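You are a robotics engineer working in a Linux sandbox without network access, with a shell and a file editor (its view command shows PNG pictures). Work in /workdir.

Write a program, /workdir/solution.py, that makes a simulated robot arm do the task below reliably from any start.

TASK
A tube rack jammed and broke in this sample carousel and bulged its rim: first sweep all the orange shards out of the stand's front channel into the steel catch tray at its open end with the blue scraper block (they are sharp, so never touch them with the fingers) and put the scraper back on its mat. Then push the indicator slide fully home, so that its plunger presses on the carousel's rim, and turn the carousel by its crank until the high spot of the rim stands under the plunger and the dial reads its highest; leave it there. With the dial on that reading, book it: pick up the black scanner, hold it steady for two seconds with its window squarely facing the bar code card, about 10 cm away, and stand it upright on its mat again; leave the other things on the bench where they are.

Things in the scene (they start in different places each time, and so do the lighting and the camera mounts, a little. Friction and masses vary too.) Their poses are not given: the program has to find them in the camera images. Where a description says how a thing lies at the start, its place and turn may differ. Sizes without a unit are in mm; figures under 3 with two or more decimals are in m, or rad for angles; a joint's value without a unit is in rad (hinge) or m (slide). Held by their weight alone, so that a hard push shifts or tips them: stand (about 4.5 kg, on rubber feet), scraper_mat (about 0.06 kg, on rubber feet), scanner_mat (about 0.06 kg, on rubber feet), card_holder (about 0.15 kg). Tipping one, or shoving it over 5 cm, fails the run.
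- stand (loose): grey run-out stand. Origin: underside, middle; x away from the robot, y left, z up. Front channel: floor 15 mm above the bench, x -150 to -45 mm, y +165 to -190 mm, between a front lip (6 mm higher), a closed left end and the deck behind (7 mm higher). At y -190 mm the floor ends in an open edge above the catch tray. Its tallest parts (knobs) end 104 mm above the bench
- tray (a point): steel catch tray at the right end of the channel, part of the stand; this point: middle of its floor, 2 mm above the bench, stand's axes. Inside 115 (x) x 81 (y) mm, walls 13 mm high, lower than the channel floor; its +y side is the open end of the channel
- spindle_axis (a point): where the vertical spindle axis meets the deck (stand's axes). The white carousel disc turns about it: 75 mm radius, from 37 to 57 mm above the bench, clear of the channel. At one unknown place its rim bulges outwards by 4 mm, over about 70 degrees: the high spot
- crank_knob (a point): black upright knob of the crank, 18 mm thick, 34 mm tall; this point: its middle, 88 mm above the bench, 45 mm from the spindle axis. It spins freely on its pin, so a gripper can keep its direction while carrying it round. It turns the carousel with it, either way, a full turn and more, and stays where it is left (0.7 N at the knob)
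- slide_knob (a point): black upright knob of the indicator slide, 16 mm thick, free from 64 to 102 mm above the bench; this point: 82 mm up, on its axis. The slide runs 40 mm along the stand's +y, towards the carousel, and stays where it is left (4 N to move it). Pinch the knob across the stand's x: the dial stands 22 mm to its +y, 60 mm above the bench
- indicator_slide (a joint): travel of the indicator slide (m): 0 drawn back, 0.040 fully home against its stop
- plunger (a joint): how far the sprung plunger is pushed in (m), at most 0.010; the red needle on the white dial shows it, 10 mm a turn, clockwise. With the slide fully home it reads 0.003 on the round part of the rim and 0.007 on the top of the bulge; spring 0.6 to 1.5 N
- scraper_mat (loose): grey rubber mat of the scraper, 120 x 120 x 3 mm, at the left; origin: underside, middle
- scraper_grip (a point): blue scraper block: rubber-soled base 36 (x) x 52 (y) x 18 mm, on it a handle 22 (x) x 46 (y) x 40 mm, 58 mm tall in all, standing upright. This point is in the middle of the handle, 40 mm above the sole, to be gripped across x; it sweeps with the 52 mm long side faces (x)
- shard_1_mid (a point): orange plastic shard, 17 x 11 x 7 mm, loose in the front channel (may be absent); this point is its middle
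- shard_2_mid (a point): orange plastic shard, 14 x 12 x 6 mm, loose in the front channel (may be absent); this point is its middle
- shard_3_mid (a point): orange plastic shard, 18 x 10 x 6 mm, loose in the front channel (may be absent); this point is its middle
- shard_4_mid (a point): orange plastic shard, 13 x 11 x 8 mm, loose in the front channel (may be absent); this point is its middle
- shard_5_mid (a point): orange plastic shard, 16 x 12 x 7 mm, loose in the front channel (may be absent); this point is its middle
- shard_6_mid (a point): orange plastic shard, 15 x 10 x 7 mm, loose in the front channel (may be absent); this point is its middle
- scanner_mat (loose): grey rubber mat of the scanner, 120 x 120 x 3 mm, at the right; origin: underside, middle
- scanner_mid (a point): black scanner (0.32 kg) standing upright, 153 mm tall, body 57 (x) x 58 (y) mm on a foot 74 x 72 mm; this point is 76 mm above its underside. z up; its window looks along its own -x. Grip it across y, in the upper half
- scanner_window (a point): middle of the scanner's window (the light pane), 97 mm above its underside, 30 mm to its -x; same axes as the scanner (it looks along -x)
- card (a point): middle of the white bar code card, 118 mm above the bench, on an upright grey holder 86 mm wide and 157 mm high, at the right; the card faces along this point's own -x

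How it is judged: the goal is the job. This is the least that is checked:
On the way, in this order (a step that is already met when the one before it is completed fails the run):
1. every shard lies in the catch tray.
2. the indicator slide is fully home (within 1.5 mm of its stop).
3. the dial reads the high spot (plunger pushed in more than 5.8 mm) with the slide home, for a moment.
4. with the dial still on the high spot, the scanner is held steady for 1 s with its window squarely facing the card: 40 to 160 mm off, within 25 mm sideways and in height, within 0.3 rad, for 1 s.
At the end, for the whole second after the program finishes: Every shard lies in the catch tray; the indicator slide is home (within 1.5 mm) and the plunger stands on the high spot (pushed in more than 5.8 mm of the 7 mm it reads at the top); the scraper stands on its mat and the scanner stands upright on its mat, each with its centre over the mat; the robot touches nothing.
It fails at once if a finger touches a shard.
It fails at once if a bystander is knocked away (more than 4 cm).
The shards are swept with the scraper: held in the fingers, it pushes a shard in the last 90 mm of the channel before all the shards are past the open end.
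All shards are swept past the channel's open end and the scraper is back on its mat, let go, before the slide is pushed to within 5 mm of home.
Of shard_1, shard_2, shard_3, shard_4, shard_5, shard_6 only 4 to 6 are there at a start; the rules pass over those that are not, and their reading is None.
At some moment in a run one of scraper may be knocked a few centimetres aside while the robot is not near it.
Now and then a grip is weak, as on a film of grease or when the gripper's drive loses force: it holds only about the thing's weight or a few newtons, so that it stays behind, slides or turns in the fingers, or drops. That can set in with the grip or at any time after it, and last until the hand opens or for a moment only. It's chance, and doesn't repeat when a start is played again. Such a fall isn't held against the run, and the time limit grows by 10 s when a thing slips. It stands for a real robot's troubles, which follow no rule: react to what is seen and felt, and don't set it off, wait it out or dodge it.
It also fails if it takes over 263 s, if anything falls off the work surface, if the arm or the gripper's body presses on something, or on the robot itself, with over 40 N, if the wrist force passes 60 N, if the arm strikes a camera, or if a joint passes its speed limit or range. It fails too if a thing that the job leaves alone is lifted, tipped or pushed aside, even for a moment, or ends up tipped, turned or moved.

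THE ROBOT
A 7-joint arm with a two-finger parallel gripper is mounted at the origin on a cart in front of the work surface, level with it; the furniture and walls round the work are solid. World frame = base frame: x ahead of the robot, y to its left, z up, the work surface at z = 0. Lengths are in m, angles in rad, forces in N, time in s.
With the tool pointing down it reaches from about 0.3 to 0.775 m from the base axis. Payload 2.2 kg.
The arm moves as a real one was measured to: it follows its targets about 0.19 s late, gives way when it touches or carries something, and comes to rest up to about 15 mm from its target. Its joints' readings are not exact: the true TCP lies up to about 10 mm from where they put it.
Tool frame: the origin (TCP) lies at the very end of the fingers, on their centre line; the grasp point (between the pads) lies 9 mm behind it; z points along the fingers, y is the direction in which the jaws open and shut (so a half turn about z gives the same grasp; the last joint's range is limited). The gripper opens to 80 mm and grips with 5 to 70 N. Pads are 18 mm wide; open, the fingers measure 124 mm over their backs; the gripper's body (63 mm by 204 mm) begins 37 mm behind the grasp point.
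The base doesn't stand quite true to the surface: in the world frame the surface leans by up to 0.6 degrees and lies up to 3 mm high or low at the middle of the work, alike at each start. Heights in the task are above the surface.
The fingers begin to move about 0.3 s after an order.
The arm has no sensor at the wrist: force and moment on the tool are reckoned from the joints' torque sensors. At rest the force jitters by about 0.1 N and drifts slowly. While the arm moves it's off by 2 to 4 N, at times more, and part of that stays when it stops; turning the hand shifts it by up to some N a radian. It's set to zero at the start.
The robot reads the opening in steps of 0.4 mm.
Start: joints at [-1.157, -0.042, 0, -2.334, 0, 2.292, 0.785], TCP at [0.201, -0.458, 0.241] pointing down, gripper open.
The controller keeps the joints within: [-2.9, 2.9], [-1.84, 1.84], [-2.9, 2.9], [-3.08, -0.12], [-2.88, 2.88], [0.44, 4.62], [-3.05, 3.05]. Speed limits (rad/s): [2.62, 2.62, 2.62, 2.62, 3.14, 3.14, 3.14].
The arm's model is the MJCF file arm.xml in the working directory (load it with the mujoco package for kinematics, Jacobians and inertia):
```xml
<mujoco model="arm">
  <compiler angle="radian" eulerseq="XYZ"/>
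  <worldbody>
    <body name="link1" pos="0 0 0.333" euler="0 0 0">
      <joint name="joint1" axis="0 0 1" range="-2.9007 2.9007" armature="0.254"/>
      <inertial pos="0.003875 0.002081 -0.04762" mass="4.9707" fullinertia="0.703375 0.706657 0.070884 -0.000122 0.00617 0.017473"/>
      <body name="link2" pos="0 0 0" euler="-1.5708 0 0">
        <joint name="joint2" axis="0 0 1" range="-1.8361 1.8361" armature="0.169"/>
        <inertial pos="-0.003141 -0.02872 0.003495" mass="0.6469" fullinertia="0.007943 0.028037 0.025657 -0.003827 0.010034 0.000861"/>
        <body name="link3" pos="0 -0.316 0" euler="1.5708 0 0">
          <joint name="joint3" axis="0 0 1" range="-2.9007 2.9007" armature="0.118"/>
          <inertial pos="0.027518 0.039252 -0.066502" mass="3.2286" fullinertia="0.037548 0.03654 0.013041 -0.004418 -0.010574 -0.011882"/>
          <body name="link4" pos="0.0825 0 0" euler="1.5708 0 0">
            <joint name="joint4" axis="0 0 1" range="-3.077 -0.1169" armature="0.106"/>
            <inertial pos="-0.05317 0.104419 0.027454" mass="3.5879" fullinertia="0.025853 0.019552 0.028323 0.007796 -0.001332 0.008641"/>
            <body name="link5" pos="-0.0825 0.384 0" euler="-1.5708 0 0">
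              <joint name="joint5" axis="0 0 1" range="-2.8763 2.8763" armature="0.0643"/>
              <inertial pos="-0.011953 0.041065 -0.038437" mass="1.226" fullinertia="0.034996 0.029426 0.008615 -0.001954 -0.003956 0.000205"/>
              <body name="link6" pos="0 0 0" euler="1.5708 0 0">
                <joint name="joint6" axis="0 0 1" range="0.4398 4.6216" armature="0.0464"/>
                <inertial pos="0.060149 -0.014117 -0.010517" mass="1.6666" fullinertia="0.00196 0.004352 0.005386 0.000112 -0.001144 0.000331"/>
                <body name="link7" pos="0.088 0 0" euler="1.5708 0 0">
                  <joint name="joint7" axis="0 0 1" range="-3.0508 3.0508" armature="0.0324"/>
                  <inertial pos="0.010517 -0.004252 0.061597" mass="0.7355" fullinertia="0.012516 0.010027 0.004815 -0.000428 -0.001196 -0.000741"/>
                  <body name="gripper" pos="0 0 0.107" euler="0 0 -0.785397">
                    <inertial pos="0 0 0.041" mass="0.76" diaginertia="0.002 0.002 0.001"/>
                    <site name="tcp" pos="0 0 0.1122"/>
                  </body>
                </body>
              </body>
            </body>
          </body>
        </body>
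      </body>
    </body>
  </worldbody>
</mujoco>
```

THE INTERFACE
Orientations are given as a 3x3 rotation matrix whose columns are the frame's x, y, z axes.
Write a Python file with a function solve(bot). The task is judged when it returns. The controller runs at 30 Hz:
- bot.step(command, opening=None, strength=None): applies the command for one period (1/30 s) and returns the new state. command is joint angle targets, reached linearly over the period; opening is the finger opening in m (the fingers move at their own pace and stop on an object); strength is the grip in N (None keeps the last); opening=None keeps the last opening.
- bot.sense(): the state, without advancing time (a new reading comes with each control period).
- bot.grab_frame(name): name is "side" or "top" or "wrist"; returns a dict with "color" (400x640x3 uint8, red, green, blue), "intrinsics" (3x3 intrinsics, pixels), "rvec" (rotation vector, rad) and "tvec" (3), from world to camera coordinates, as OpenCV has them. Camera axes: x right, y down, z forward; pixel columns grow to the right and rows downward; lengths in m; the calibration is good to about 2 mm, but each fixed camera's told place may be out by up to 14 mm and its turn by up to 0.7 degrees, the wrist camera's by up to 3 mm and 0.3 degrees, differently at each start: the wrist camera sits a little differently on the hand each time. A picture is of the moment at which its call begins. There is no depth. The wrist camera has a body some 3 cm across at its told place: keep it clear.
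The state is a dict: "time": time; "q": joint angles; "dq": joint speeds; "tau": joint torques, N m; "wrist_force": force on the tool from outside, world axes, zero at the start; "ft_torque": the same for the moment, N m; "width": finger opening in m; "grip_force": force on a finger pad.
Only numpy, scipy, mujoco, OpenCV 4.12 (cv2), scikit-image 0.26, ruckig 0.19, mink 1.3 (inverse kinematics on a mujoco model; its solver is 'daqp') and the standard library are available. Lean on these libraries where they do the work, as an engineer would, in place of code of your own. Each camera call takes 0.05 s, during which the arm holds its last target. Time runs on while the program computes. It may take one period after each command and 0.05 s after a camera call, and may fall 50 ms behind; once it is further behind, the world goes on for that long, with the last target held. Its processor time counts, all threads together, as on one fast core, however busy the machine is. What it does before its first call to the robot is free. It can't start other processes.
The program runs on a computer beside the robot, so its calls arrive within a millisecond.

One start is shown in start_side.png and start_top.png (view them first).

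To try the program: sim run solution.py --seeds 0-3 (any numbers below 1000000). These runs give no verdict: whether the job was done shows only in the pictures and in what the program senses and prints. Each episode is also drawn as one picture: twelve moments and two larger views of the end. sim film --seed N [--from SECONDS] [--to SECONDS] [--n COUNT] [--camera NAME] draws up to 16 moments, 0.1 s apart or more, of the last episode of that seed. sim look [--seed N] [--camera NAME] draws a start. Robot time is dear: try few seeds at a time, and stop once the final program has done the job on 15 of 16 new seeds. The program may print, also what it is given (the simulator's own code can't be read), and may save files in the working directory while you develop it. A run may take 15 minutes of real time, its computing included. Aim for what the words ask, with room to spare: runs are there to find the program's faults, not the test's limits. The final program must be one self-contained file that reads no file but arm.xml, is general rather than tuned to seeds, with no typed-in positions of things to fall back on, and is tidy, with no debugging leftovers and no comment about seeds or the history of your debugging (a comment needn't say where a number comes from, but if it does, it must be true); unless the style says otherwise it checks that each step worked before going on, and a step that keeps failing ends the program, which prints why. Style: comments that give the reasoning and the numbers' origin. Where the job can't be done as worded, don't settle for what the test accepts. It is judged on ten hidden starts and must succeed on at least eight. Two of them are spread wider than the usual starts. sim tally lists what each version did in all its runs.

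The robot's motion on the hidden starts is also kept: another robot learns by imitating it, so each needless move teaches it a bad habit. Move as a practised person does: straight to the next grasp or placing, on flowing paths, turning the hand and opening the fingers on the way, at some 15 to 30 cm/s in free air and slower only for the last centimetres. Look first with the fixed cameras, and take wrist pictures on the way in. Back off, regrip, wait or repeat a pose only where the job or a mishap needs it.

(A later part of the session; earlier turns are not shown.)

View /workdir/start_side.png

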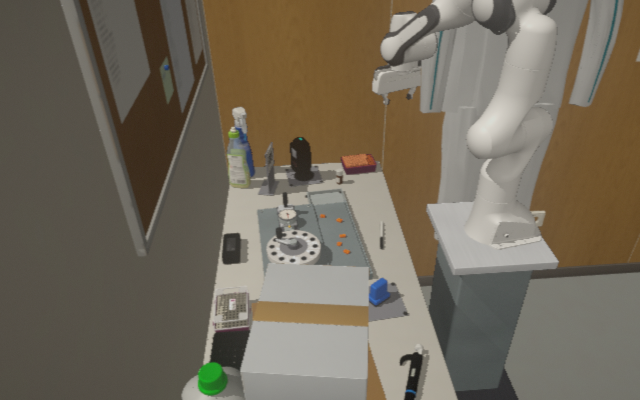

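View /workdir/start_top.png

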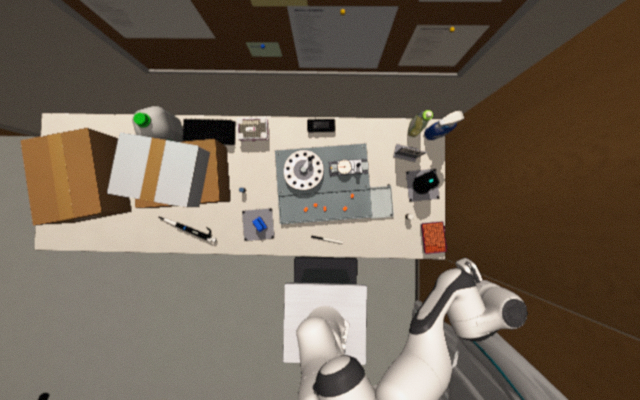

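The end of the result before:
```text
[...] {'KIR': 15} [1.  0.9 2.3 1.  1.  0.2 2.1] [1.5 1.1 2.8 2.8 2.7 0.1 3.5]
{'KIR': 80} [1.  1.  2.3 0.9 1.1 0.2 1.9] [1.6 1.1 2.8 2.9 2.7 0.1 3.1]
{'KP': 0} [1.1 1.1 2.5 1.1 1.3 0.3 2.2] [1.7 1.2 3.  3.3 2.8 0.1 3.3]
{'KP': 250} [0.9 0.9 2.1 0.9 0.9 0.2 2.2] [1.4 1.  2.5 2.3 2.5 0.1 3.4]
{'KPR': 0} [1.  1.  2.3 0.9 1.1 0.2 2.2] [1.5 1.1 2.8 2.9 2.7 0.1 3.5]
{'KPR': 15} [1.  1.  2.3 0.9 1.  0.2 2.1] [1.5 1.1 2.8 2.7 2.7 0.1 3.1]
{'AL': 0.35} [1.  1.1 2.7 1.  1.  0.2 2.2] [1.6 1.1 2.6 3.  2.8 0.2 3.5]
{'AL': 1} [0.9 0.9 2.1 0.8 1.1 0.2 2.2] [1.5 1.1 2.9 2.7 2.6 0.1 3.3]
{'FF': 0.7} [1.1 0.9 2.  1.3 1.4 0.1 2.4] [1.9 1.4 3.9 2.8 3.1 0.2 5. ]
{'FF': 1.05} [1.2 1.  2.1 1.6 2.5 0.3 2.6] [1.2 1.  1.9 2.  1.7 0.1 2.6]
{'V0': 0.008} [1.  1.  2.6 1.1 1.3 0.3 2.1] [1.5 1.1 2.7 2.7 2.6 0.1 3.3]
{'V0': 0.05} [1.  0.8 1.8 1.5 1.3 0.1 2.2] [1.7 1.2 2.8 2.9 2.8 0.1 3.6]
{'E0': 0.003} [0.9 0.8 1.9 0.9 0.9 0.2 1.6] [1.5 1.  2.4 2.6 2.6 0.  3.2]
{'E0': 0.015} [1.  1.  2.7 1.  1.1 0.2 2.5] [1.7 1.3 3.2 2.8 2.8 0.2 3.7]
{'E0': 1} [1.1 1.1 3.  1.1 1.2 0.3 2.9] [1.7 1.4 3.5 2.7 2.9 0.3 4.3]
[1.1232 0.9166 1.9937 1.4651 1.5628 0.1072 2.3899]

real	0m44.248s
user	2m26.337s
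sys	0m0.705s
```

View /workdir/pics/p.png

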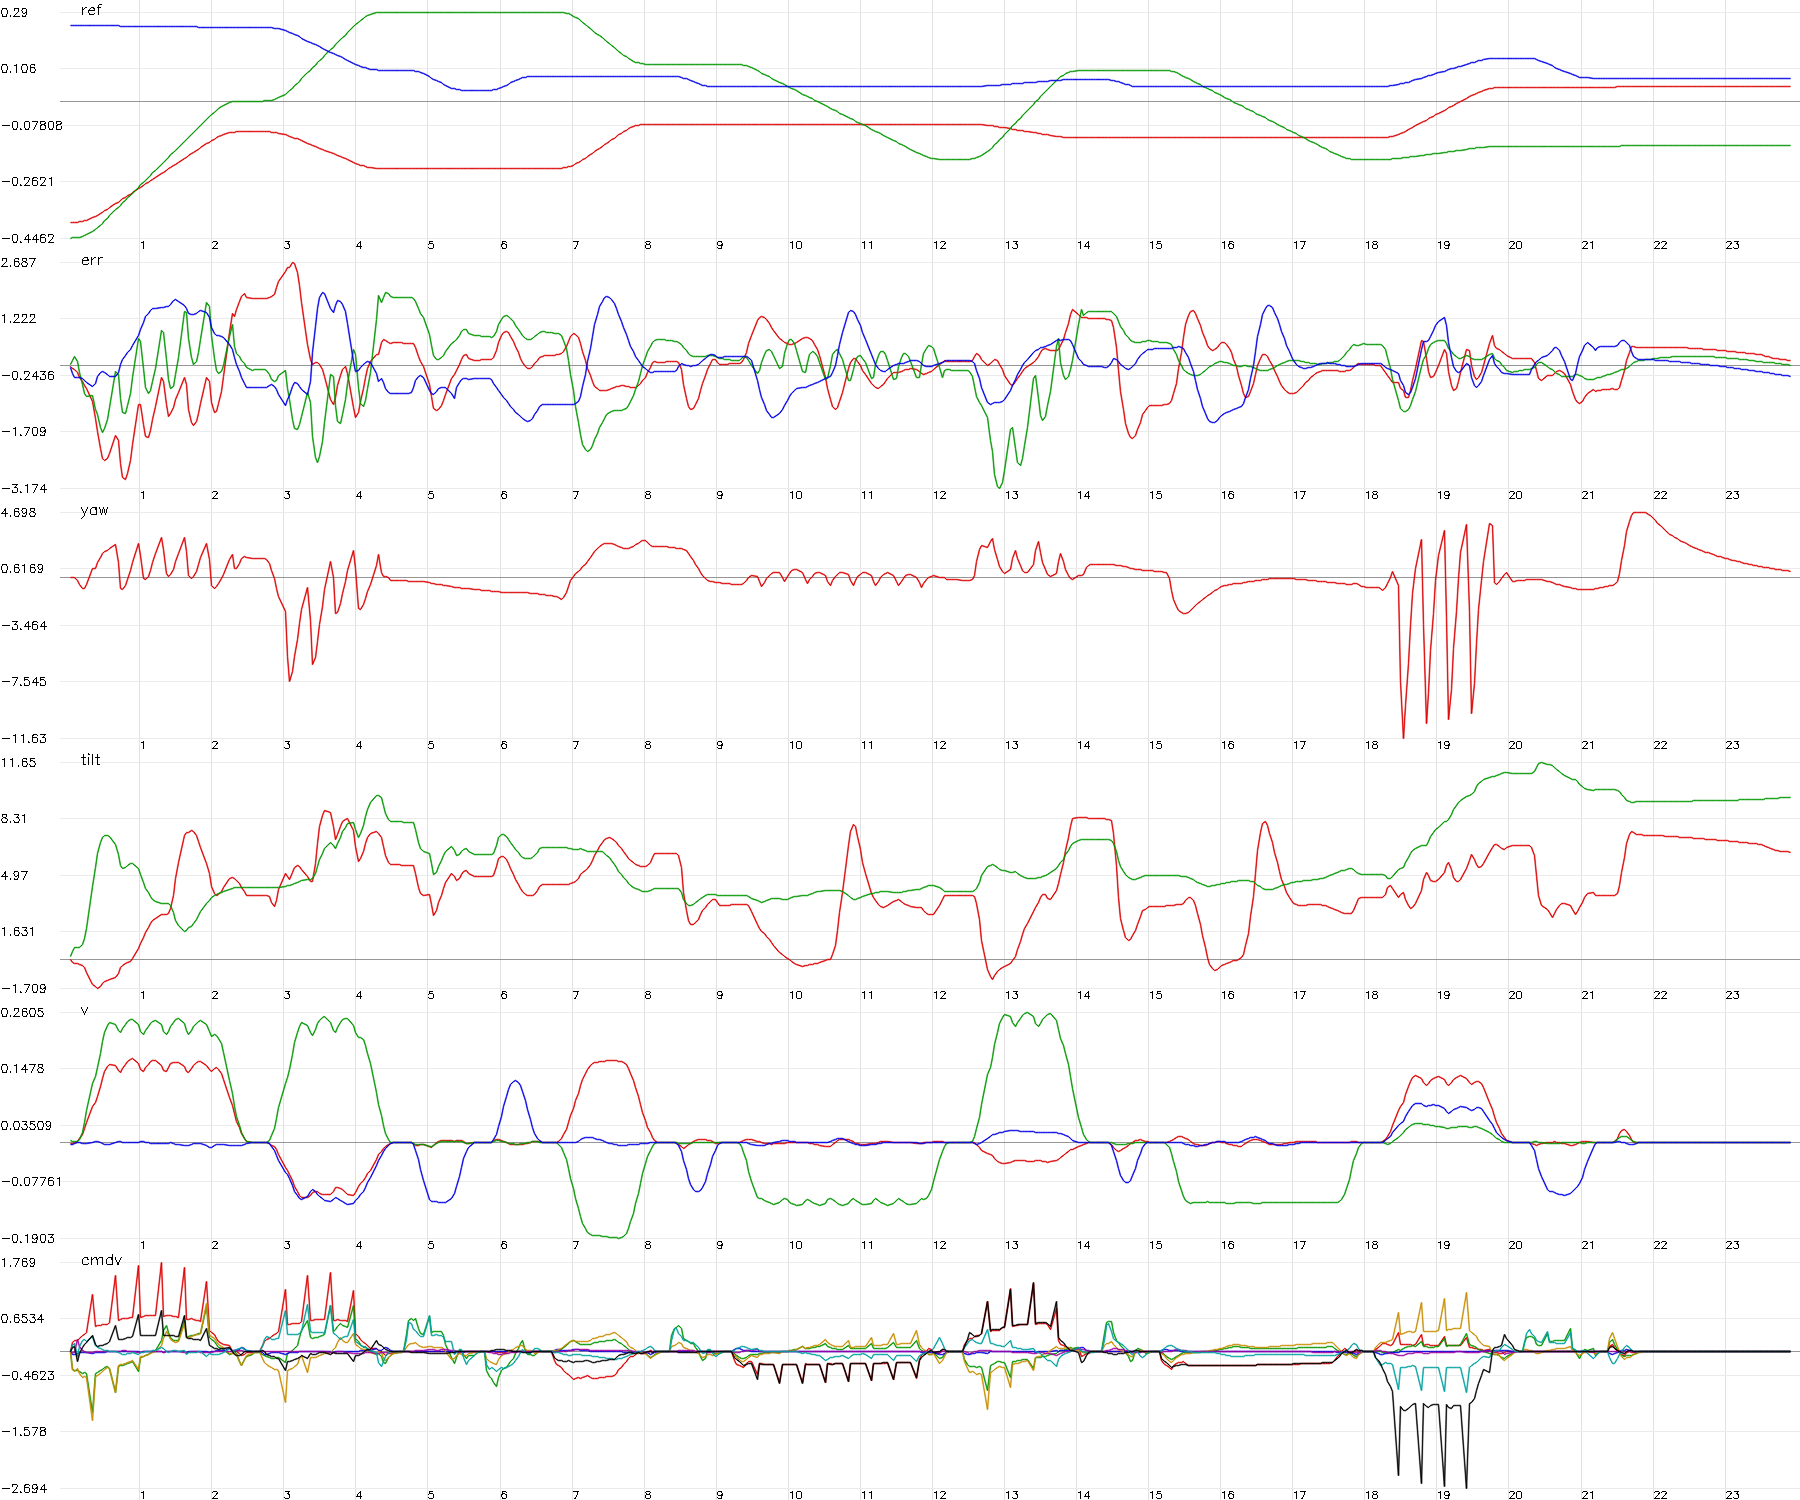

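```bash
cd /workdir; python - <<'E'
p='src/a_head.py';s=open(p).read()
s=s.replace('''SLIDE_KNOB = np.array([0.045, -0.148])
RAIL_Z = 0.032
''','''SLIDE_KNOB = np.array([0.045, -0.1475])
# What stands up at the stand's right end with the slide home, as (x0, x1, y0, y1, top).
STAND_PARTS = np.array([[-0.155, 0.135, -0.190, 0.170, 0.025],      # deck, with its screw heads
                        [-0.158, -0.037, -0.274, -0.190, 0.015],    # tray
                        [0.018, 0.072, -0.190, 0.000, 0.029],       # rail
                        [0.018, 0.072, -0.127, 0.000, KNOB_TOP]])   # carriage, knob and dial
''')
open(p,'w').write(s)

p='src/b_view.py';s=open(p).read()
s=s.replace("return np.r_[place(-at_height(SPINDLE, 0), pose)[:2], pose[2]], phase - pose[2]",
"""# Shadows widen the outline, so it gives only the turn; the place is the ring's.
    return np.r_[spindle - rot_z(pose[2])[:2, :2] @ SPINDLE, pose[2]], phase - pose[2]""")
s=s.replace("if abs(response[peak]) < 0.1:","if abs(response[peak]) < 0.08:")
a=s.index('def find_shards');b=s.index('def find_lamp')
s=s[:a]+'''def find_shards(view, last_y):
    """For each orange thing in the channel left of `last_y`: its pixels, and their places (x, y)."""
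    found = []
    pixel = (view.origin[2] - FLOOR_Z) / view.intrinsics[0, 0]
    for patch in blobs(view.tinted("orange"), max(2, 0.003 ** 2 / pixel ** 2)):
        # Judged at floor height, what lies in the tray always appears beyond the open edge.
        x, y = view.on_plane(patch.mean(axis=0), FLOOR_Z)
        if CHANNEL_X[0] - 0.008 < x < CHANNEL_X[1] + 0.005 and last_y < y < CHANNEL_Y[1]:
            found.append((patch, view.on_plane(patch, FLOOR_Z + 0.004)))
    return found


def long_axis(points):
    """Heading, within a quarter turn of the x axis, along which the points spread most."""
    x, y = np.linalg.eigh(np.cov(points.T))[1][:, 1]
    return wrap(np.arctan2(y, x), np.pi)


def read_dial(view):
    """The slide's travel and the plunger's, from a wrist picture; None if the dial is not in it."""
    red = np.argwhere(view.tinted("red").T)
    points = view.on_plane(red, HUB[2])
    on_rail = (np.abs(points - HUB[:2] - [0, SLIDE_TRAVEL / 2]) < [0.028, 0.050]).all(axis=1)
    if on_rail.sum() < 15 or not in_clear_sight(red[on_rail]).all():
        return None
    needle = points[on_rail]
    hubs = view.on_plane(view.spots[:, :2], HUB[2])
    hubs = hubs[(np.abs(hubs[:, 0] - HUB[0]) < 0.004)
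                & (np.linalg.norm(hubs - np.median(needle, axis=0), axis=1) < 0.018)]
    if len(hubs) != 1:
        return None
    needle = needle[np.linalg.norm(needle - hubs[0], axis=1) < 0.026] - hubs[0]
    along = heading(long_axis(needle))
    along *= np.sign(along @ needle.mean(axis=0))           # the pointer is longer than the tail
    # The needle starts at +y and turns clockwise. Just short of that is zero, not a whole turn.
    turns = (np.arctan2(along[0], along[1]) / (2 * np.pi) + 0.05) % 1 - 0.05
    return hubs[0, 1] - HUB[1], turns * DIAL_TURN


def trace_rim(view):
    """Rows of (angle, radius) of the disc's upper edge, wherever a wrist picture shows it well."""
    angles, radii = np.radians(np.arange(0, 360, 2)), np.arange(0.0715, 0.082, 0.00025)
    outward = heading(angles)
    points = at_height(SPINDLE + outward[:, None] * radii[:, None], DISC_Z)
    level = view.sample(view.log_grey(0.8), points)
    fall = level[:, :-6] - level[:, 6:]                     # white disc to darker deck, over 1.5 mm
    edge = np.argmax(fall, axis=1)
    # Where the camera looks at the disc's 20 mm high side, the lower edge may be taken for the upper.
    side = 0.020 * (outward @ (view.origin[:2] - SPINDLE) - DISC_RADIUS) / (view.origin[2] - 0.037)
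    good = (in_clear_sight(view.project(points), 4).all(axis=1) & (side < 0.0015)
            & (fall.max(axis=1) > 0.06) & (edge > 0) & (edge < fall.shape[1] - 1))
    return np.c_[angles, radii[edge + 3]][good]


def find_bulge(rim):
    """Angle of the high spot in the traced rim; None unless both its flanks were seen."""
    candidates = np.radians(np.arange(360))
    share = wrap(rim[:, 0] - candidates[:, None]) / BULGE_HALF_ARC
    rise = rim[:, 1] - (DISC_RADIUS - 0.0003)               # drawn as a polygon inside that radius
    misfit = np.abs(rise - BULGE * (1 - share ** 2).clip(0))    # a parabola fits the measured bulge
    best = np.argmin((misfit.clip(0, 0.0012) ** 2).sum(axis=1))
    fits = (misfit[best] < 0.0008) & (rise > 0.0012)
    flanks = [np.unique(rim[fits & (side * share[best] > 0.3), 0]) for side in (-1, 1)]
    return candidates[best] if min(map(len, flanks)) >= 4 else None


'''+s[b:]
s=s.replace('''    flat = view.on_plane(patch, 0.035)
    long_axis = np.linalg.eigh(np.cov(flat.T))[1][:, 1]
    best = min(fit(near[2]), fit(np.arctan2(long_axis[1], long_axis[0])), key=lambda f: f.cost)
''','''    best = fit(near[2])
    if not from_wrist or np.mean(np.abs(best.fun)) * pixel > 0.0008:
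        best = min(best, fit(long_axis(view.on_plane(patch, 0.035))), key=lambda f: f.cost)
''')
a=s.index('def find_lamp')
s=s[:a]+'''def find_scanner(view, near, reach, from_wrist):
    """Pose (x, y, yaw) of the scanner, from the oblong lamp across its top; None if not seen.

    The yaw is the heading of its window, taken to be the side away from the robot. The top camera
    is too coarse to give it.
    """
    for patch in blobs(view.tinted("cyan"), 60 if from_wrist else 2):
        points = view.on_plane(patch, SCANNER_HEIGHT)
        if np.linalg.norm(points.mean(axis=0) - near[:2]) > reach:
            continue
        if from_wrist and not in_clear_sight(patch).all():
            return None
        yaw = wrap(long_axis(points) + np.pi / 2, np.pi) if from_wrist else near[2]
        return np.r_[points.mean(axis=0), yaw]
    return None


'''
open(p,'w').write(s)

p='src/c_arm.py';s=open(p).read()
a=s.index('    def expect_phase');b=s.index('    def hand(')
s=s[:a]+s[b:]
s=s.replace('''        view.spots, view.holes_seen = dark_spots(view) if learn else np.empty((0, 3)), 0
        if len(view.spots):''','''        if learn and len(view.spots):''').replace('''                view.holes_seen = np.sum(marks < 12)
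''','')
s=s.replace('''        error = tip @ lag
        self.trim += self.PERIOD * np.repeat([KI, KIR], 3) * error
        self.trim = self.trim.clip(-np.repeat([3.0, 0.6], 3), np.repeat([3.0, 0.6], 3))
''','''        error = tip @ lag
        self.trim = (self.trim + self.PERIOD * self.TRIM_RATE * error).clip(-self.TRIM_MAX, self.TRIM_MAX)
''').replace("AL * (FF * self.FRICTION * np.tanh(speed / V0 + lag / E0) - self.friction)","0.6 * (0.95 * self.FRICTION * np.tanh(speed / 0.02 + lag / 0.004) - self.friction)").replace("np.repeat([KP, KPR], 3) * error","self.EXTRA_SPRING * error")
s=s.replace('''    MOVING = [''','''    # Feedback on the TCP (force, moment), tuned on that model. The trim is capped, so the arm stays soft.
    EXTRA_SPRING, TRIM_RATE, TRIM_MAX = (np.repeat(pair, 3) for pair in ((200, 10), (800, 40), (3.0, 0.6)))
    MOVING = [''')
s=s.replace('''        lag = due - self.state["q"]
''','''        lag = due - self.state["q"]
        self.held_back = np.linalg.norm(tip[:3] @ lag)
''').replace('''        self.last_time = self.state["time"]
        self.configuration''','''        self.last_time, self.held_back = self.state["time"], 0.0
        self.configuration''')
open(p,'w').write(s)
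p='src/b_view.py';s=open(p).read()
s=s.replace('''    def log_grey(self''','''    @cached_property
    def spots(self):
        return dark_spots(self)

    def log_grey(self''')
open(p,'w').write(s)
p='src/a_head.py';s=open(p).read()
s=s.replace("from collections import deque\n","from collections import deque\nfrom functools import cached_property\nfrom itertools import product\n")
open(p,'w').write(s)
E
cat > src/d_job.py <<'E'
# ---------------------------------------------------------------- plans

# Heights of the TCP. The fingertips stay 33 mm above the scraper's sole, four times the height of
# a shard; on the scanner they go as deep as the gripper's body allows, less 6 mm.
SCRAPER_GRIP_Z, SCANNER_GRIP_Z, SLIDE_GRIP_Z, CRANK_GRIP_Z = 0.033, 0.113, 0.076, 0.081
SCRAPER_CARRY_Z = FLOOR_Z + 0.020 + SCRAPER_GRIP_Z      # sole well over shards and walls, yet low
OVER_KNOBS, OVER_SCANNER = 0.140, 0.195
SCRAPER_OPENING, KNOB_OPENING, FULL_OPENING = 0.055, 0.042, 0.080
HALF_BLADE, HALF_THICK = SCRAPER_BASE[1] / 2, SCRAPER_BASE[0] / 2
TRIES = 4


def lane_limits(gap):
    """Range of the scraper's x that keeps this gap to the channel's walls."""
    return CHANNEL_X[0] + HALF_BLADE + gap, CHANNEL_X[1] - HALF_BLADE - gap


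def plan_lane(shards):
    """The x of the next straight sweep, and the y at which to set the scraper down for it.

    If the shards don't fit one lane, the deck's side goes first: from the front lane, the wrist
    camera then sees the whole width of the channel.
    """
    middles = np.array([shard[:, 0].mean() for shard in shards])
    # A shard is carried along safely with its middle 8 mm inside the blade's end.
    x = max((middles.min() + middles.max()) / 2, middles.max() - HALF_BLADE + 0.008)
    x = np.clip(x, *lane_limits(0.002))
    rearmost = max(shard[:, 1].max() for shard in shards
                   if np.abs(shard[:, 0] - x).min() < HALF_BLADE + 0.008)
    return x, min(rearmost + HALF_THICK + 0.012, CHANNEL_Y[1] - HALF_THICK - 0.004)


def gap_to_box(xy, box):
    """Distance from points to the rectangle (x0, x1, y0, y1)."""
    return np.linalg.norm(xy - np.clip(xy, box[0:4:2], box[1:4:2]), axis=-1)


def holder_points(card):
    """Points along the foot of the holder's panel."""
    across = np.linspace(-HOLDER_HALF_WIDTH, HOLDER_HALF_WIDTH, 12)
    return place(np.c_[np.zeros(12), across, np.zeros(12)], card)[:, :2]


def slide_grip_yaw(knob, card):
    """Jaws across x with the camera over the dial, turned if the hand would brush the card holder."""
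    def room(yaw):
        panel = (holder_points(card) - knob) @ rot_z(yaw)[:2, :2]
        return min(gap_to_box(panel, np.repeat(BODY_HALF, 2) * [-1, 1, -1, 1]).min(), 0.025)
    return max(np.pi / 2 + np.array([0, 0.15, -0.15, 0.3, -0.3, 0.45, -0.45, 0.6]), key=room)


def plan_reading(card):
    """Pose (x, y, yaw) of the scanner before the card.

    That is 10 cm straight in front of it, unless the slide is in the way there: then the nearest
    pose to that which leaves the scanner's foot 12 mm of room.
    """
    def pose(distance, aside):
        window = place(np.array([-distance, aside, 0]), card)[:2]
        yaw = card[2] - np.arctan2(aside, distance) / 2     # half way between square and aimed at it
        return np.r_[window - WINDOW_AHEAD * heading(yaw), yaw]

    def cost(choice):
        room = gap_to_box(pose(*choice)[:2], STAND_PARTS[-1]) - SCANNER_FOOT
        return 20 * max(0.012 - room, 0) + abs(choice[0] - 0.100) + 3 * abs(choice[1])

    return pose(*min(product(np.arange(0.055, 0.146, 0.005), np.arange(-0.015, 0.016, 0.003)), key=cost))


def plan_scanner_way(start, end, card):
    """The bow that takes the scanner round holder and slide, and the height for its underside."""
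    shares = np.linspace(0, 1, 25)[:, None]

    def way(bow):
        return start[:2] + shares * (end[:2] - start[:2]) + 4 * shares * (1 - shares) * bow

    def room(bow):
        holder = np.linalg.norm(way(bow)[:, None] - holder_points(card), axis=-1).min() - 0.010
        slide = gap_to_box(way(bow), STAND_PARTS[-1]).min()
        return round(min(holder, slide, SCANNER_FOOT + 0.012), 3)

    bow = max((size * heading(card[2]) for size in (0, -0.02, 0.02, -0.04, -0.06, -0.09)), key=room)
    crossed = [part[4] for part in STAND_PARTS[:-1] if gap_to_box(way(bow), part).min() < SCANNER_FOOT + 0.010]
    return bow, max([CARD_Z - WINDOW_Z] + [top + 0.006 for top in crossed])


# ---------------------------------------------------------------- the job

class Slipped(Exception):
    """The thing in the fingers has shifted or gone."""


class Job:
    LOOK_EVERY = 0.3                    # s; each picture holds the arm's target for 0.05 s
    FINGER_DELAY = 0.3                  # task

    def __init__(self, bot):
        self.bot = bot
        told = View.as_told(bot.grab_frame("top"))
        self.stand, phase = find_stand(told)
        top = told.seen_from(self.stand)
        self.calibration = Calibration(self.stand, phase)
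        self.arm = Arm(bot, self.calibration)
        self.learning = True            # until the carousel is turned, which moves its holes
        self.last_look, self.held_width = 0.0, None

        # The scraper is on the stand's left and the scanner and card on its right (task).
        self.scraper = find_scraper(top, np.array([-0.10, 0.35, 0]), 0.27, False)
        self.scanner = find_scanner(top, np.array([0, -0.40, 0]), 0.30, False)
        self.crank = find_crank(top)
        for name in ("scraper", "scanner", "crank"):
            if getattr(self, name) is None:
                raise Failure(f"the top camera does not show the {name}")
        self.mat, mat_score = match_outline(top, MAT_OUTLINE, (*self.scraper[:2], 0), (0.07, 0.07, np.pi / 4))
        self.card, card_score = match_outline(top, HOLDER_OUTLINE, (0.12, -0.29, 0), (0.16, 0.18, 0.8))
        if mat_score < 0.25 or card_score < 0.45:
            raise Failure("the top camera does not show the scraper's mat and the card holder")
        self.shards, self.rim = [], [np.empty((0, 2))]
        self.note_shards(top, False)

    # ---- moving and looking

    def top_view(self):
        """Taken relative to where this camera saw the stand, which cancels its mounting error."""
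        return View.as_told(self.bot.grab_frame("top")).seen_from(self.stand)

    def wrist_view(self):
        self.last_look = self.arm.clock
        q = self.bot.sense()["q"]
        return self.calibration.observe(self.bot.grab_frame("wrist"), q, self.learning)

    def play(self, until=None, look=None):
        """Run the strokes up to a time, by default their end.

        `look` is given wrist pictures on the way. If it returns true, so does this, at once.
        """
        arm = self.arm
        while arm.clock < (arm.end if until is None else until):
            arm.tick()
            if self.held_width is not None and arm.state["width"] < self.held_width - 0.004:
                raise Slipped
            # Being 30 mm off the plan takes about 25 N, well short of the limits.
            if arm.held_back > 0.030:
                raise Failure("the hand has run into something")
            if look and arm.clock >= self.last_look + self.LOOK_EVERY and look(self.wrist_view()):
                return True
        return False

    def hop(self, goal, travel_z, leave_z, enter_z, bow=(0, 0), speed=FREE_SPEED):
        """Plan one flowing move up, across and down; returns the time at which it is over the goal.

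        The hand sets off sideways once above `leave_z`, and is over the goal before it sinks below
        `enter_z`. `bow` bends the way sideways by that much at its middle.
        """
        arm = self.arm
        start, depart = arm.goal, arm.clock
        risen = depart
        if travel_z > start[2]:
            rise = arm.move(z=travel_z, speed=0.2)
            depart += rise.time_to((leave_z - start[2]) / rise.shift[2]) if leave_z > start[2] else 0
            risen = rise.end - 0.2
        shift = (goal - start) * [1, 1, 0, 1]
        across = arm.add(Stroke(shift, speed, bowed(shift, bow)), depart)
        arrival = across.start + across.time_to(1 - 0.002 / max(np.linalg.norm(shift[:2]), 0.004))
        height = arm.goal[2]
        if height > goal[2]:
            sink = Stroke([0, 0, goal[2] - height, 0], 0.15)
            lead = sink.time_to(max(height - enter_z, 0) / (height - goal[2]))
            arrival = arm.add(sink, max(arrival - lead, risen)).start + lead
        return arrival

    def reach(self, goal, locate, travel_z, leave_z, enter_z, bow=(0, 0)):
        """Go to a grasp, steering by what `locate` makes of the wrist pictures on the way.

        Returns, with the last millimetres still to go, whether the thing was seen and reached.
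        """
        arm, seen = self.arm, False
        arrival = self.hop(goal, travel_z, leave_z, enter_z, bow)

        def look(view):
            nonlocal arrival, seen
            found = locate(view)
            if found is None:
                return False
            seen = True
            change = np.linalg.norm((found - arm.goal) * [1, 1, 1, 0.05])
            if change > 0.008 + 0.06 * max(arrival - arm.clock, 0):     # too much for the time left
                arm.brake()
                arrival = self.hop(found, enter_z + 0.01, enter_z, enter_z)
            else:
                arm.steer(found, arrival)
            return True

        while self.play(arrival, look):
            pass
        if not seen:
            arm.brake()
            return False
        self.play(arm.end - self.FINGER_DELAY + 0.1)
        return arm.held_back < 0.006

    def close(self, strength, width):
        """Close the fingers; true if they come to rest on something of about this width."""
        arm = self.arm
        arm.grip(0.0, strength)
        widths, give_up = deque(maxlen=3), arm.clock + 2.0
        start, moving_from = arm.state["width"], arm.clock + self.FINGER_DELAY
        while arm.clock < give_up:
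            arm.tick()
            widths.append(arm.state["width"])
            if arm.clock > moving_from and widths[-1] < start - 0.002 and np.ptp(widths) < 0.0005:
                break
        if abs(widths[-1] - width) > 0.006:
            return False
        self.held_width = widths[-1]
        return True

    def let_go(self, opening):
        """Finish the motion and open the fingers; returns as soon as they are clear of the thing."""
        arm = self.arm
        self.held_width = None
        self.play(arm.end - self.FINGER_DELAY + 0.15)
        clear, give_up = min(arm.state["width"] + 0.008, opening - 0.002), arm.clock + 1.5
        arm.grip(opening)
        arm.push = np.zeros(3)
        while arm.state["width"] < clear and arm.clock < give_up:
            arm.tick()
        arm.yielding = np.zeros(3)

    # ---- the shards

    def note_shards(self, view, from_wrist, last_y=CHANNEL_Y[0]):
        """Add what this picture shows to the list of shards; a whole wrist sighting is the best."""
        # The top camera is too coarse to tell the floor's last 12 mm from the tray.
        for patch, points in find_shards(view, last_y + (0 if from_wrist else 0.012)):
            others = [s for s in self.shards if np.linalg.norm(s.mean(axis=0) - points.mean(axis=0)) > 0.011]
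            if len(others) == len(self.shards) or from_wrist and in_clear_sight(patch).all():
                self.shards = others + [points]

    def pick_scraper(self, travel_z, leave_z):
        arm = self.arm

        def grasp():
            return np.r_[self.scraper[:2], ground_height(self.scraper) + SCRAPER_GRIP_Z, self.scraper[2]]

        def locate(view):
            self.note_shards(view, True)
            found = find_scraper(view, self.scraper, 0.10, True) if self.calibration.marks_used else None
            if found is not None:
                self.scraper = found
                return grasp()
            return None

        for _ in range(TRIES):
            arm.grip(SCRAPER_OPENING)
            bow = np.zeros(2)
            if not self.calibration.marks_used:
                # Swing round the base over the channel, where the wrist camera sees the stand's marks.
                bow[0] = CHANNEL_X[1] - 0.025 - (arm.goal[0] + self.scraper[0]) / 2
            enter_z = ground_height(self.scraper) + SCRAPER_HANDLE[2] + 0.015
            if (self.reach(grasp(), locate, travel_z, leave_z, enter_z, bow)
                    and self.close(40, SCRAPER_HANDLE[0])):
                # The pads centre the block between them, but leave it where it is along its length.
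                pose = arm.pose
                self.blade_offset = (self.scraper[:2] - pose[:2]) @ heading(pose[3])
                self.blade_picture = self.wrist_view().tinted("blue")
                return
            self.look_for_scraper()
            travel_z, leave_z = OVER_KNOBS, enter_z
        raise Failure("could not pick up the scraper")

    def look_for_scraper(self):
        """Let go, rise straight up and find the scraper anew."""
        self.let_go(SCRAPER_OPENING)
        self.arm.move(z=max(self.arm.goal[2], OVER_KNOBS + 0.03), speed=0.2)
        self.play()
        near = self.arm.pose[[0, 1, 3]]
        found = find_scraper(self.wrist_view(), near, 0.2, True)
        if found is None:
            found = find_scraper(self.top_view(), near, 0.3, False)
        self.scraper = near if found is None else found

    def check_scraper(self, view):
        """Held firmly, the block keeps its place in the wrist picture (a pixel is about 0.3 mm)."""
        outline = np.sum(cv2.morphologyEx(self.blade_picture, cv2.MORPH_GRADIENT, np.ones((2, 2), np.uint8)))
        self.shift = np.sum(view.tinted("blue") != self.blade_picture) / max(outline, 1)
        print('  shift %.2f %.2f'%(self.arm.state['time'],self.shift))
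        if self.shift > 5:
            raise Slipped

    def scraper_pose(self, x, y, ground):
        """The hand's pose that stands the scraper here, square to the channel."""
        return np.array([x - self.blade_offset, y, ground + SCRAPER_GRIP_Z, 0])

    def carry_scraper(self):
        """Take the scraper behind the shards that are left, or to its mat if there are none.

        The pictures on the way may show more shards, so the goal can still change. Returns the
        lane, or None at the mat.
        """
        arm = self.arm

        def plan():
            if not self.shards:
                return None, self.scraper_pose(*self.mat[:2], MAT_Z - 0.001)
            x, y = plan_lane(self.shards)
            return x, self.scraper_pose(np.clip(x, *lane_limits(0.005)), y, FLOOR_Z)   # land off the walls

        def look(view):
            self.check_scraper(view)
            self.note_shards(view, True)
            return np.linalg.norm(plan()[1] - arm.goal) > 0.004

        arm.yielding, arm.push = np.zeros(3), np.zeros(3)
        lane, goal = plan()
        clear_z = SCRAPER_CARRY_Z - 0.008
        arrival = self.hop(goal, SCRAPER_CARRY_Z, min(arm.goal[2] + 0.008, clear_z), clear_z, speed=0.24)
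        while self.play(arrival, look):
            lane, goal = plan()
            if np.linalg.norm(goal - arm.goal) < 0.008 + 0.04 * (arrival - arm.clock):
                arm.steer(goal, arrival)
            else:
                arm.brake()
                arrival = self.hop(goal, SCRAPER_CARRY_Z, clear_z, clear_z, speed=0.24)
        return lane

    def sweep_lane(self, x):
        """From the landing, push along the lane until the blade is 14 mm past the open edge."""
        arm = self.arm
        end = self.scraper_pose(x, CHANNEL_Y[0] + HALF_THICK - 0.014, FLOOR_Z)
        self.play(arm.end - 0.15)
        # Let the floor set the height, under a light 2 N, so that no shard gets under the sole.
        arm.yielding, arm.push = np.array([0, 0, 1]), np.array([0, 0, -2.0])
        arm.move(x=end[0])
        arm.move(y=end[1], speed=0.13)
        self.shards = [s for s in self.shards if np.abs(s[:, 0] - x).min() > HALF_BLADE + 0.008]

        def look(view):
            self.check_scraper(view)
            self.note_shards(view, True, arm.pose[1] + HALF_THICK)      # those that it left behind

        self.play(look=look)
        self.note_shards(self.top_view(), False)

    def recover_scraper(self):
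        """After a slip: stand the block on the nearest level ground, if it is still held, and regrip."""
        arm = self.arm
        still_held, self.held_width = arm.state["width"] > SCRAPER_HANDLE[0] - 0.004, None
        arm.brake()
        arm.yielding, arm.push = np.zeros(3), np.zeros(3)
        if still_held:
            x, y = arm.goal[:2]
            if gap_to_box(np.array([x, y]), STAND_PARTS[0]) < HALF_BLADE + 0.008:
                x = np.clip(x, *lane_limits(0.005))
                y = np.clip(y, CHANNEL_Y[0] + HALF_THICK + 0.005, CHANNEL_Y[1] - HALF_THICK - 0.005)
            height = arm.goal[2]
            self.hop(self.scraper_pose(x, y, ground_height((x, y))), height, height, height)
        self.look_for_scraper()
        self.pick_scraper(OVER_KNOBS, 0)

    def clear_channel(self, travel_z):
        """Fetch the scraper, sweep until no shard is left in the channel and put it back."""
        self.pick_scraper(travel_z, travel_z - 0.03)
        slips = 0
        for _ in range(12):
            try:
                lane = self.carry_scraper()
                if lane is not None:
                    self.sweep_lane(lane)
                    continue
                # From here the arm no longer hides the channel from the top camera.
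                self.note_shards(self.top_view(), False)
                if not self.shards:
                    self.let_go(SCRAPER_OPENING)
                    return
                self.play()
            except Slipped:
                print("the scraper slipped")
                slips += 1
                if slips > TRIES:
                    raise Failure("the scraper keeps slipping") from None
                self.recover_scraper()
        raise Failure("shards are still left in the channel")

    def scraper_is_on_mat(self):
        found = find_scraper(self.top_view(), self.mat, 0.2, False)
        if found is None:
            raise Failure("the scraper is not seen standing near its mat")
        self.scraper = found
        return np.abs((found[:2] - self.mat[:2]) @ rot_z(self.mat[2])[:2, :2]).max() < 0.050

    # ---- the slide and the crank

    def note_carousel(self, view):
        """Trace the rim, and refine the crank's angle if its knob is in the picture."""
        self.rim.append(trace_rim(view))
        knob = at_height(SPINDLE + CRANK_RADIUS * heading(self.crank + np.array([[-0.4], [0.4]])),
                         0.0) + [[0, 0, 0.075], [0, 0, KNOB_TOP]]
        found = find_crank(view) if in_clear_sight(view.project(knob), 10).all() else None
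        if found is not None:
            self.crank = found
        return found is not None

    def push_slide(self):
        arm, travel = self.arm, 0.0
        yaw = slide_grip_yaw(SLIDE_KNOB, self.card)

        def locate(view):
            nonlocal travel
            self.note_carousel(view)
            dial = read_dial(view)
            if dial is None:
                return None
            travel = dial[0]
            return grasp()

        def grasp():
            return np.r_[SLIDE_KNOB + [0, travel], SLIDE_GRIP_Z, yaw]

        leave_z = MAT_Z + SCRAPER_HANDLE[2] + 0.010
        for _ in range(TRIES):
            if self.reach(grasp(), locate, OVER_KNOBS, leave_z, KNOB_TOP + 0.012) and self.close(40, 0.016):
                if not self.scraper_is_on_mat():
                    raise Failure("the scraper is not on its mat")
                # The slide takes 4 N (task); aiming 5 mm past the stop leans on it with as much again.
                arm.yielding, arm.push = np.array([1, 1, 0]), np.array([0, 4.5, 0])
                arm.move(y=SLIDE_KNOB[1] + SLIDE_TRAVEL + 0.005, speed=0.06)
                try:
                    self.play(arm.end + 0.1)
                except Slipped:
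                    print("the slide's knob slipped")
                dial = read_dial(self.wrist_view())
                # Take the load off, or the hand would spring on as the fingers open.
                arm.brake(0.1)
                arm.move(*arm.pose[:2])
                # The needle shows the last millimetres of the slide's way ten times enlarged.
                if dial is not None and dial[0] > SLIDE_TRAVEL - 0.003 and dial[1] > DIAL_ROUND - 0.0005:
                    print(f"slide home: the dial reads {dial[1] * 1000:.2f} mm", dial)
                    self.let_go(KNOB_OPENING)
                    return
            self.let_go(SCRAPER_OPENING)
            leave_z = KNOB_TOP + 0.008
        raise Failure("could not push the slide home")

    def survey_carousel(self):
        """Look at the whole disc from straight above; only when the views on the way fell short."""
        arm = self.arm
        arm.brake()
        self.hop(np.r_[SPINDLE - [0, 0.025], 0.220, np.pi / 2], 0.220, KNOB_TOP + 0.008, 0.220)
        self.play()
        view = self.wrist_view()
        self.rim = [trace_rim(view)]
        self.crank = find_crank(view)
        if self.crank is None or find_bulge(self.rim[0]) is None:
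            raise Failure("the wrist camera does not show the crank and the rim's high spot")

    def turn_crank(self):
        """Turn the high spot, found on the rim's outline, the short way to the plunger."""
        arm, yaw = self.arm, self.arm.goal[3]

        def grasp():
            return np.r_[SPINDLE + CRANK_RADIUS * heading(self.crank), CRANK_GRIP_Z, yaw]

        def locate(view):
            return grasp() if self.note_carousel(view) else None

        # A higher arc than the knobs need, as it lets the wrist camera see the disc's far side.
        reached = self.reach(grasp(), locate, OVER_KNOBS + 0.02, KNOB_TOP + 0.008, KNOB_TOP + 0.012)
        bulge = find_bulge(np.vstack(self.rim))
        print('bulge',None if bulge is None else np.degrees(bulge),'crank',np.degrees(self.crank),'phase',np.degrees(self.calibration.phase))
        if reached and bulge is not None and self.close(30, 0.018):
            self.learning = False
            start, turn = self.crank, wrap(-np.pi / 2 - bulge)

            def arc(share):
                return np.r_[CRANK_RADIUS * (heading(start + share * turn) - heading(start)), 0, 0]

            arm.add(Stroke(arc(1), 0.09, arc, CRANK_RADIUS * abs(turn)))
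            try:
                self.play(arm.end - 0.15)
            except Slipped:
                print("the crank's knob slipped")
                arm.brake()
        self.let_go(KNOB_OPENING)

    def scanner_grasp(self):
        return np.r_[self.scanner[:2], MAT_Z + SCANNER_GRIP_Z, self.scanner[2]]

    def set_high_spot(self):
        """Turn the crank, then read the dial in passing on the way to the scanner."""
        arm = self.arm
        for _ in range(TRIES):
            self.turn_crank()
            dial = None

            def look(view):
                nonlocal dial
                dial = read_dial(view)
                return dial is not None

            arrival = self.hop(self.scanner_grasp(), OVER_SCANNER, KNOB_TOP + 0.008, OVER_SCANNER - 0.025)
            self.play(arrival - 0.8, look)
            if dial is not None and dial[1] > DIAL_HIGH - 0.0003:
                print(f"high spot: the dial reads {dial[1] * 1000:.2f} mm", dial)
                return arrival
            print("not yet on the high spot", dial)
            self.survey_carousel()
        raise Failure("could not bring the dial to its highest reading")

    # ---- the scanner

    def pick_scanner(self, arrival):
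        arm = self.arm

        def locate(view):
            found = find_scanner(view, self.scanner, 0.06, True)
            if found is None:
                return None
            self.scanner = found
            print('  scanner',found,view.origin)
            return self.scanner_grasp()

        arm.grip(FULL_OPENING)
        for _ in range(TRIES):
            if (self.reach(self.scanner_grasp(), locate, OVER_SCANNER, OVER_SCANNER - 0.025,
                           OVER_SCANNER - 0.025, arrival=arrival) and self.close(60, SCANNER_WIDTH)):
                return
            self.let_go(FULL_OPENING)
            arrival = None
        raise Failure("could not pick up the scanner")

    def book_reading(self, arrival):
        arm = self.arm
        self.pick_scanner(arrival)
        self.wrist_view()
        home, reading = self.scanner_grasp(), plan_reading(self.card)
        bow, height = plan_scanner_way(self.scanner, reading, self.card)
        z = height + SCANNER_GRIP_Z
        print('reading',reading,bow,height,self.card)
        arm.push = np.array([0, 0, 0.32 * 9.81])
        self.hop(np.r_[reading[:2], z, reading[2]], z, z - 0.012, z, bow, 0.18)
        self.play(arm.end + 2.1, lambda v: None)
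        self.hop(home - [0, 0, 0.001, 0], z, z, z - 0.008, bow, 0.18)
        self.play(arm.end - 0.15, lambda v: None)
        self.let_go(FULL_OPENING)
        arm.move(z=OVER_SCANNER - 0.01, speed=0.2)
        self.play(look=lambda v: None)

    def run(self):
        self.clear_channel(self.arm.goal[2])
        self.push_slide()
        self.book_reading(self.set_high_spot())


def solve(bot):
    try:
        Job(bot).run()
        print("job done")
    except Failure as failure:
        print(f"stopped: {failure}")
E
python - <<'E'
p='/workdir/src/d_job.py';s=open(p).read()
s=s.replace('''    def reach(self, goal, locate, travel_z, leave_z, enter_z, bow=(0, 0)):''','''    def reach(self, goal, locate, travel_z, leave_z, enter_z, bow=(0, 0), arrival=None):''').replace('''        arrival = self.hop(goal, travel_z, leave_z, enter_z, bow)

''','''        if arrival is None:
            arrival = self.hop(goal, travel_z, leave_z, enter_z, bow)

''').replace("Stroke(shift, speed, bowed(shift, bow))","Stroke.bowed(shift, bow, speed)")
open(p,'w').write(s)
p='/workdir/src/c_arm.py';s=open(p).read()
s=s.replace('''    def at(self, time):
        share = np.clip(''','''    @classmethod
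    def bowed(cls, shift, bow, speed):
        """A parabola whose middle lies `bow` (x, y) off the straight line, run at an even pace."""
        shares = np.linspace(0, 1, 40)[:, None]
        points = shares * shift + 4 * shares * (1 - shares) * np.r_[bow, 0, 0]
        steps = np.linalg.norm(np.diff(points[:, :3], axis=0), axis=1) + 1e-9
        curve = CubicSpline(np.r_[0, np.cumsum(steps)] / steps.sum(), points)
        return cls(shift, speed, curve, steps.sum())

    def at(self, time):
        share = np.clip(''')
open(p,'w').write(s)
p='/workdir/src/a_head.py';s=open(p).read()
s=s.replace("from scipy.optimize import least_squares\nfrom scipy.spatial.transform import Rotation\n","from scipy.interpolate import CubicSpline\nfrom scipy.optimize import least_squares\n")
open(p,'w').write(s)
E
cat > dev/rec_tail.py <<'E'


_solve = solve
def solve(bot):
    import pickle, hashlib, traceback, time
    np.set_printoptions(precision=4, suppress=True, linewidth=200)
    log, pics, jobs = [], [], []
    init = Job.__init__
    def spy(self, b): jobs.append(self); init(self, b)
    Job.__init__ = spy
    class Rec:
        def sense(s): return bot.sense()
        def step(s, q, o=None, f=None):
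            st = bot.step(q, o, f); a = jobs[0].arm
            log.append(dict(st, cmd=q, opening=o, ref=a.history[-1][1], plan=a.planned(a.clock), cal=a.calibration.state, trim=a.trim)); return st
        def grab_frame(s, n):
            st = bot.sense(); f = bot.grab_frame(n); pics.append((n, st, f)); return f
    try: _solve(Rec())
    except Exception: print(traceback.format_exc())
    print('t', bot.sense()['time'])
    last = {n: bot.grab_frame(n) for n in ('top', 'side')}
    j = jobs[0]; h = hashlib.md5(pics[0][2]['color'].tobytes()).hexdigest()[:6]
    print('rec', h, 'cal', j.calibration.state, j.calibration.marks_used)
    pickle.dump(dict(log=log, pics=pics, last=last, job={k: v for k, v in j.__dict__.items() if isinstance(v, (np.ndarray, list, float))}), open(f'/workdir/data/run_{h}.pkl', 'wb'))
E
cat > dev/build.sh <<'E'
cd /workdir; cat src/a_head.py src/b_view.py src/c_arm.py src/d_job.py > solution.py; cat solution.py dev/rec_tail.py > dev/rec.py
E
sh dev/build.sh
cat > dev/t_off.py <<'E'
from util import *
import time
exec(open('solution.py').read())
log,pics=pickle.load(open('data/survey_739b94.pkl','rb'))
st,ph=find_stand(View.as_told(pics[0][2]));cal=Calibration(st,ph);rim=[]
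for i in (7,6,9,10,8,5,4,3,11,12,1):
    t0=time.time();v=cal.observe(pics[2+i][2],pics[2+i][1]['q']);t1=time.time()
    r=trace_rim(v);rim.append(r);o=(read_dial(v),find_crank(v),len(r),find_bulge(r),find_scraper(v,np.array([-.25,.29,.3]),.1,True),find_scanner(v,np.array([.04,-.41,0]),.1,True),[p.mean(0) for _,p in find_shards(v,-.19)])
    print(i,cal.marks_used,round(t1-t0,3),round(time.time()-t1,3),*o)
print(cal.state)
for i in range(12):
    s,fr=pickle.load(open(f'data/s{i}.pkl','rb'))
    class B:
        def sense(_): return s
        def grab_frame(_,n): return fr[n]
    j=Job(B());r=plan_reading(j.card);print(i,j.card,'yaw',round(slide_grip_yaw(SLIDE_KNOB,j.card)-np.pi/2,2),r,rot_z(-j.card[2])[:2,:2]@(r[:2]-j.card[:2]),plan_scanner_way(j.scanner,r,j.card),np.array(plan_lane(j.shards)),np.sort([s.mean(0)[0] for s in j.shards]))
E
python dev/t_off.py
```

```text
7 12 0.039 0.028 None 0.4188790204786391 180 3.1764992386296798 None None [array([-0.1086,  0.0714]), array([-0.1116, -0.0793]), array([-0.1287,  0.0023]), array([-0.0609, -0.1153]), array([-0.0977,  0.0403]), array([-0.0824, -0.0539])]
6 23 0.034 0.025 None 0.4363323129985824 131 None None None [array([-0.082 , -0.0534]), array([-0.0968,  0.041 ]), array([-0.1047,  0.0719])]
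9 25 0.016 0.025 None None 8 None None None [array([-0.1087,  0.0717]), array([-0.0978,  0.0405]), array([-0.1114, -0.0787]), array([-0.1285,  0.0025]), array([-0.0608, -0.1147]), array([-0.0821, -0.0533])]
10 26 0.017 0.026 None None 40 3.141592653589793 None None [array([-0.1113, -0.0779]), array([-0.061 , -0.1138]), array([-0.1085,  0.0722]), array([-0.1285,  0.0034]), array([-0.0821, -0.0528]), array([-0.0978,  0.0412])]
8 27 0.018 0.024 None None 0 None None None [array([-0.1111, -0.0789]), array([-0.1282,  0.0021]), array([-0.0819, -0.0534]), array([-0.0606, -0.1149])]
5 29 0.022 0.024 None None 0 None None None [array([-0.1106, -0.0786]), array([-0.082 , -0.0532]), array([-0.0607, -0.1144])]
4 31 0.022 0.024 None None 0 None None None [array([-0.1113, -0.0787]), array([-0.0821, -0.0533]), array([-0.0609, -0.1145])]
3 31 0.101 0.023 None None 0 None None None [array([-0.0614, -0.1163])]
11 31 0.022 0.068 None None 0 None [-0.2526  0.2856  0.3488] None [array([-0.1121,  0.0735])]
12 31 0.017 0.053 None None 0 None [-0.2532  0.2852  0.3275] None []
1 32 0.077 0.035 None None 0 None None [ 0.0349 -0.4099  0.2348] []
[ 0.      0.0056  0.0054 -0.0002  0.0111 -0.0028  0.0044  0.0017 -0.0006  0.0009  0.0005  0.0007  0.0012  0.5641  0.0317  0.0032  0.0022  0.0035 -0.1231  0.284 ]
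0 [ 0.1053 -0.2542 -0.2239] yaw 0.0 [-0.0214 -0.2254 -0.2239] [-0.13 -0.  ] (array([ 0., -0.]), np.float64(0.031)) [-0.079  0.108] [-0.1296 -0.1126 -0.1101 -0.0993 -0.0833 -0.061 ]
1 [ 0.066  -0.3058 -0.158 ] yaw 0.0 [-0.0624 -0.2853 -0.158 ] [-0.13  0.  ] (array([ 0., -0.]), np.float64(0.020999999999999998)) [-0.096  0.109] [-0.1208 -0.1196 -0.0989 -0.0884 -0.088  -0.078 ]
2 [ 0.1836 -0.1744 -0.1909] yaw 0.0 [ 0.098  -0.1696 -0.1098] [-0.0849 -0.0114] (array([ 0., -0.]), np.float64(0.035)) [-0.0892  0.0635] [-0.1119 -0.1057 -0.0931 -0.0906 -0.0712]
3 [ 0.1102 -0.312  -0.4412] yaw 0.0 [-0.0073 -0.2565 -0.4412] [-0.13  0.  ] (array([ 0., -0.]), np.float64(0.020999999999999998)) [-0.0842  0.0727] [-0.1294 -0.1177 -0.0962 -0.0961 -0.0662]
4 [ 0.1376 -0.2404  0.    ] yaw 0.15 [ 0.0076 -0.2404  0.    ] [-0.13  0.  ] (array([0., 0.]), np.float64(0.020999999999999998)) [-0.0922  0.1145] [-0.1302 -0.1285 -0.1207 -0.0742]
5 [ 0.1313 -0.2756 -0.0198] yaw 0.0 [ 0.0014 -0.273  -0.0198] [-0.13 -0.  ] (array([ 0., -0.]), np.float64(0.020999999999999998)) [-0.1072  0.0971] [-0.1353 -0.1338 -0.1045 -0.0962 -0.0892]
6 [ 0.1309 -0.3287 -0.0461] yaw 0.0 [ 0.001  -0.3227 -0.0461] [-0.13  0.  ] (array([ 0., -0.]), 0.02099999999999999) [-0.0799  0.0748] [-0.134  -0.1195 -0.0715 -0.0619]
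7 [ 0.0849 -0.2649 -0.1844] yaw 0.0 [-0.0429 -0.2411 -0.1844] [-0.13 -0.  ] (array([ 0., -0.]), np.float64(0.020999999999999998)) [-0.0923  0.1008] [-0.1109 -0.1088 -0.1071 -0.0832 -0.0743]
8 [ 0.0738 -0.2847 -0.2568] yaw 0.0 [-0.052  -0.2516 -0.2568] [-0.13 -0.  ] (array([ 0., -0.]), np.float64(0.020999999999999998)) [-0.0922  0.0988] [-0.1272 -0.1235 -0.1217 -0.0902 -0.0742]
9 [ 0.0424 -0.3011 -0.1449] yaw 0.0 [-0.0862 -0.2823 -0.1449] [-0.13 -0.  ] (array([ 0., -0.]), np.float64(0.020999999999999998)) [-0.0874  0.0935] [-0.105  -0.1016 -0.0991 -0.0947 -0.0767 -0.0698]
10 [ 0.156  -0.2207 -0.0461] yaw 0.3 [ 0.0261 -0.2147 -0.0461] [-0.13 -0.  ] (array([ 0., -0.]), np.float64(0.035)) [-0.0801  0.023 ] [-0.1008 -0.0992 -0.0745 -0.0621]
11 [ 0.1489 -0.2633  0.0658] yaw 0.0 [ 0.0192 -0.2719  0.0658] [-0.13 -0.  ] (array([0., 0.]), 0.02099999999999999) [-0.0941  0.1151] [-0.1327 -0.1163 -0.1063 -0.0761]
```

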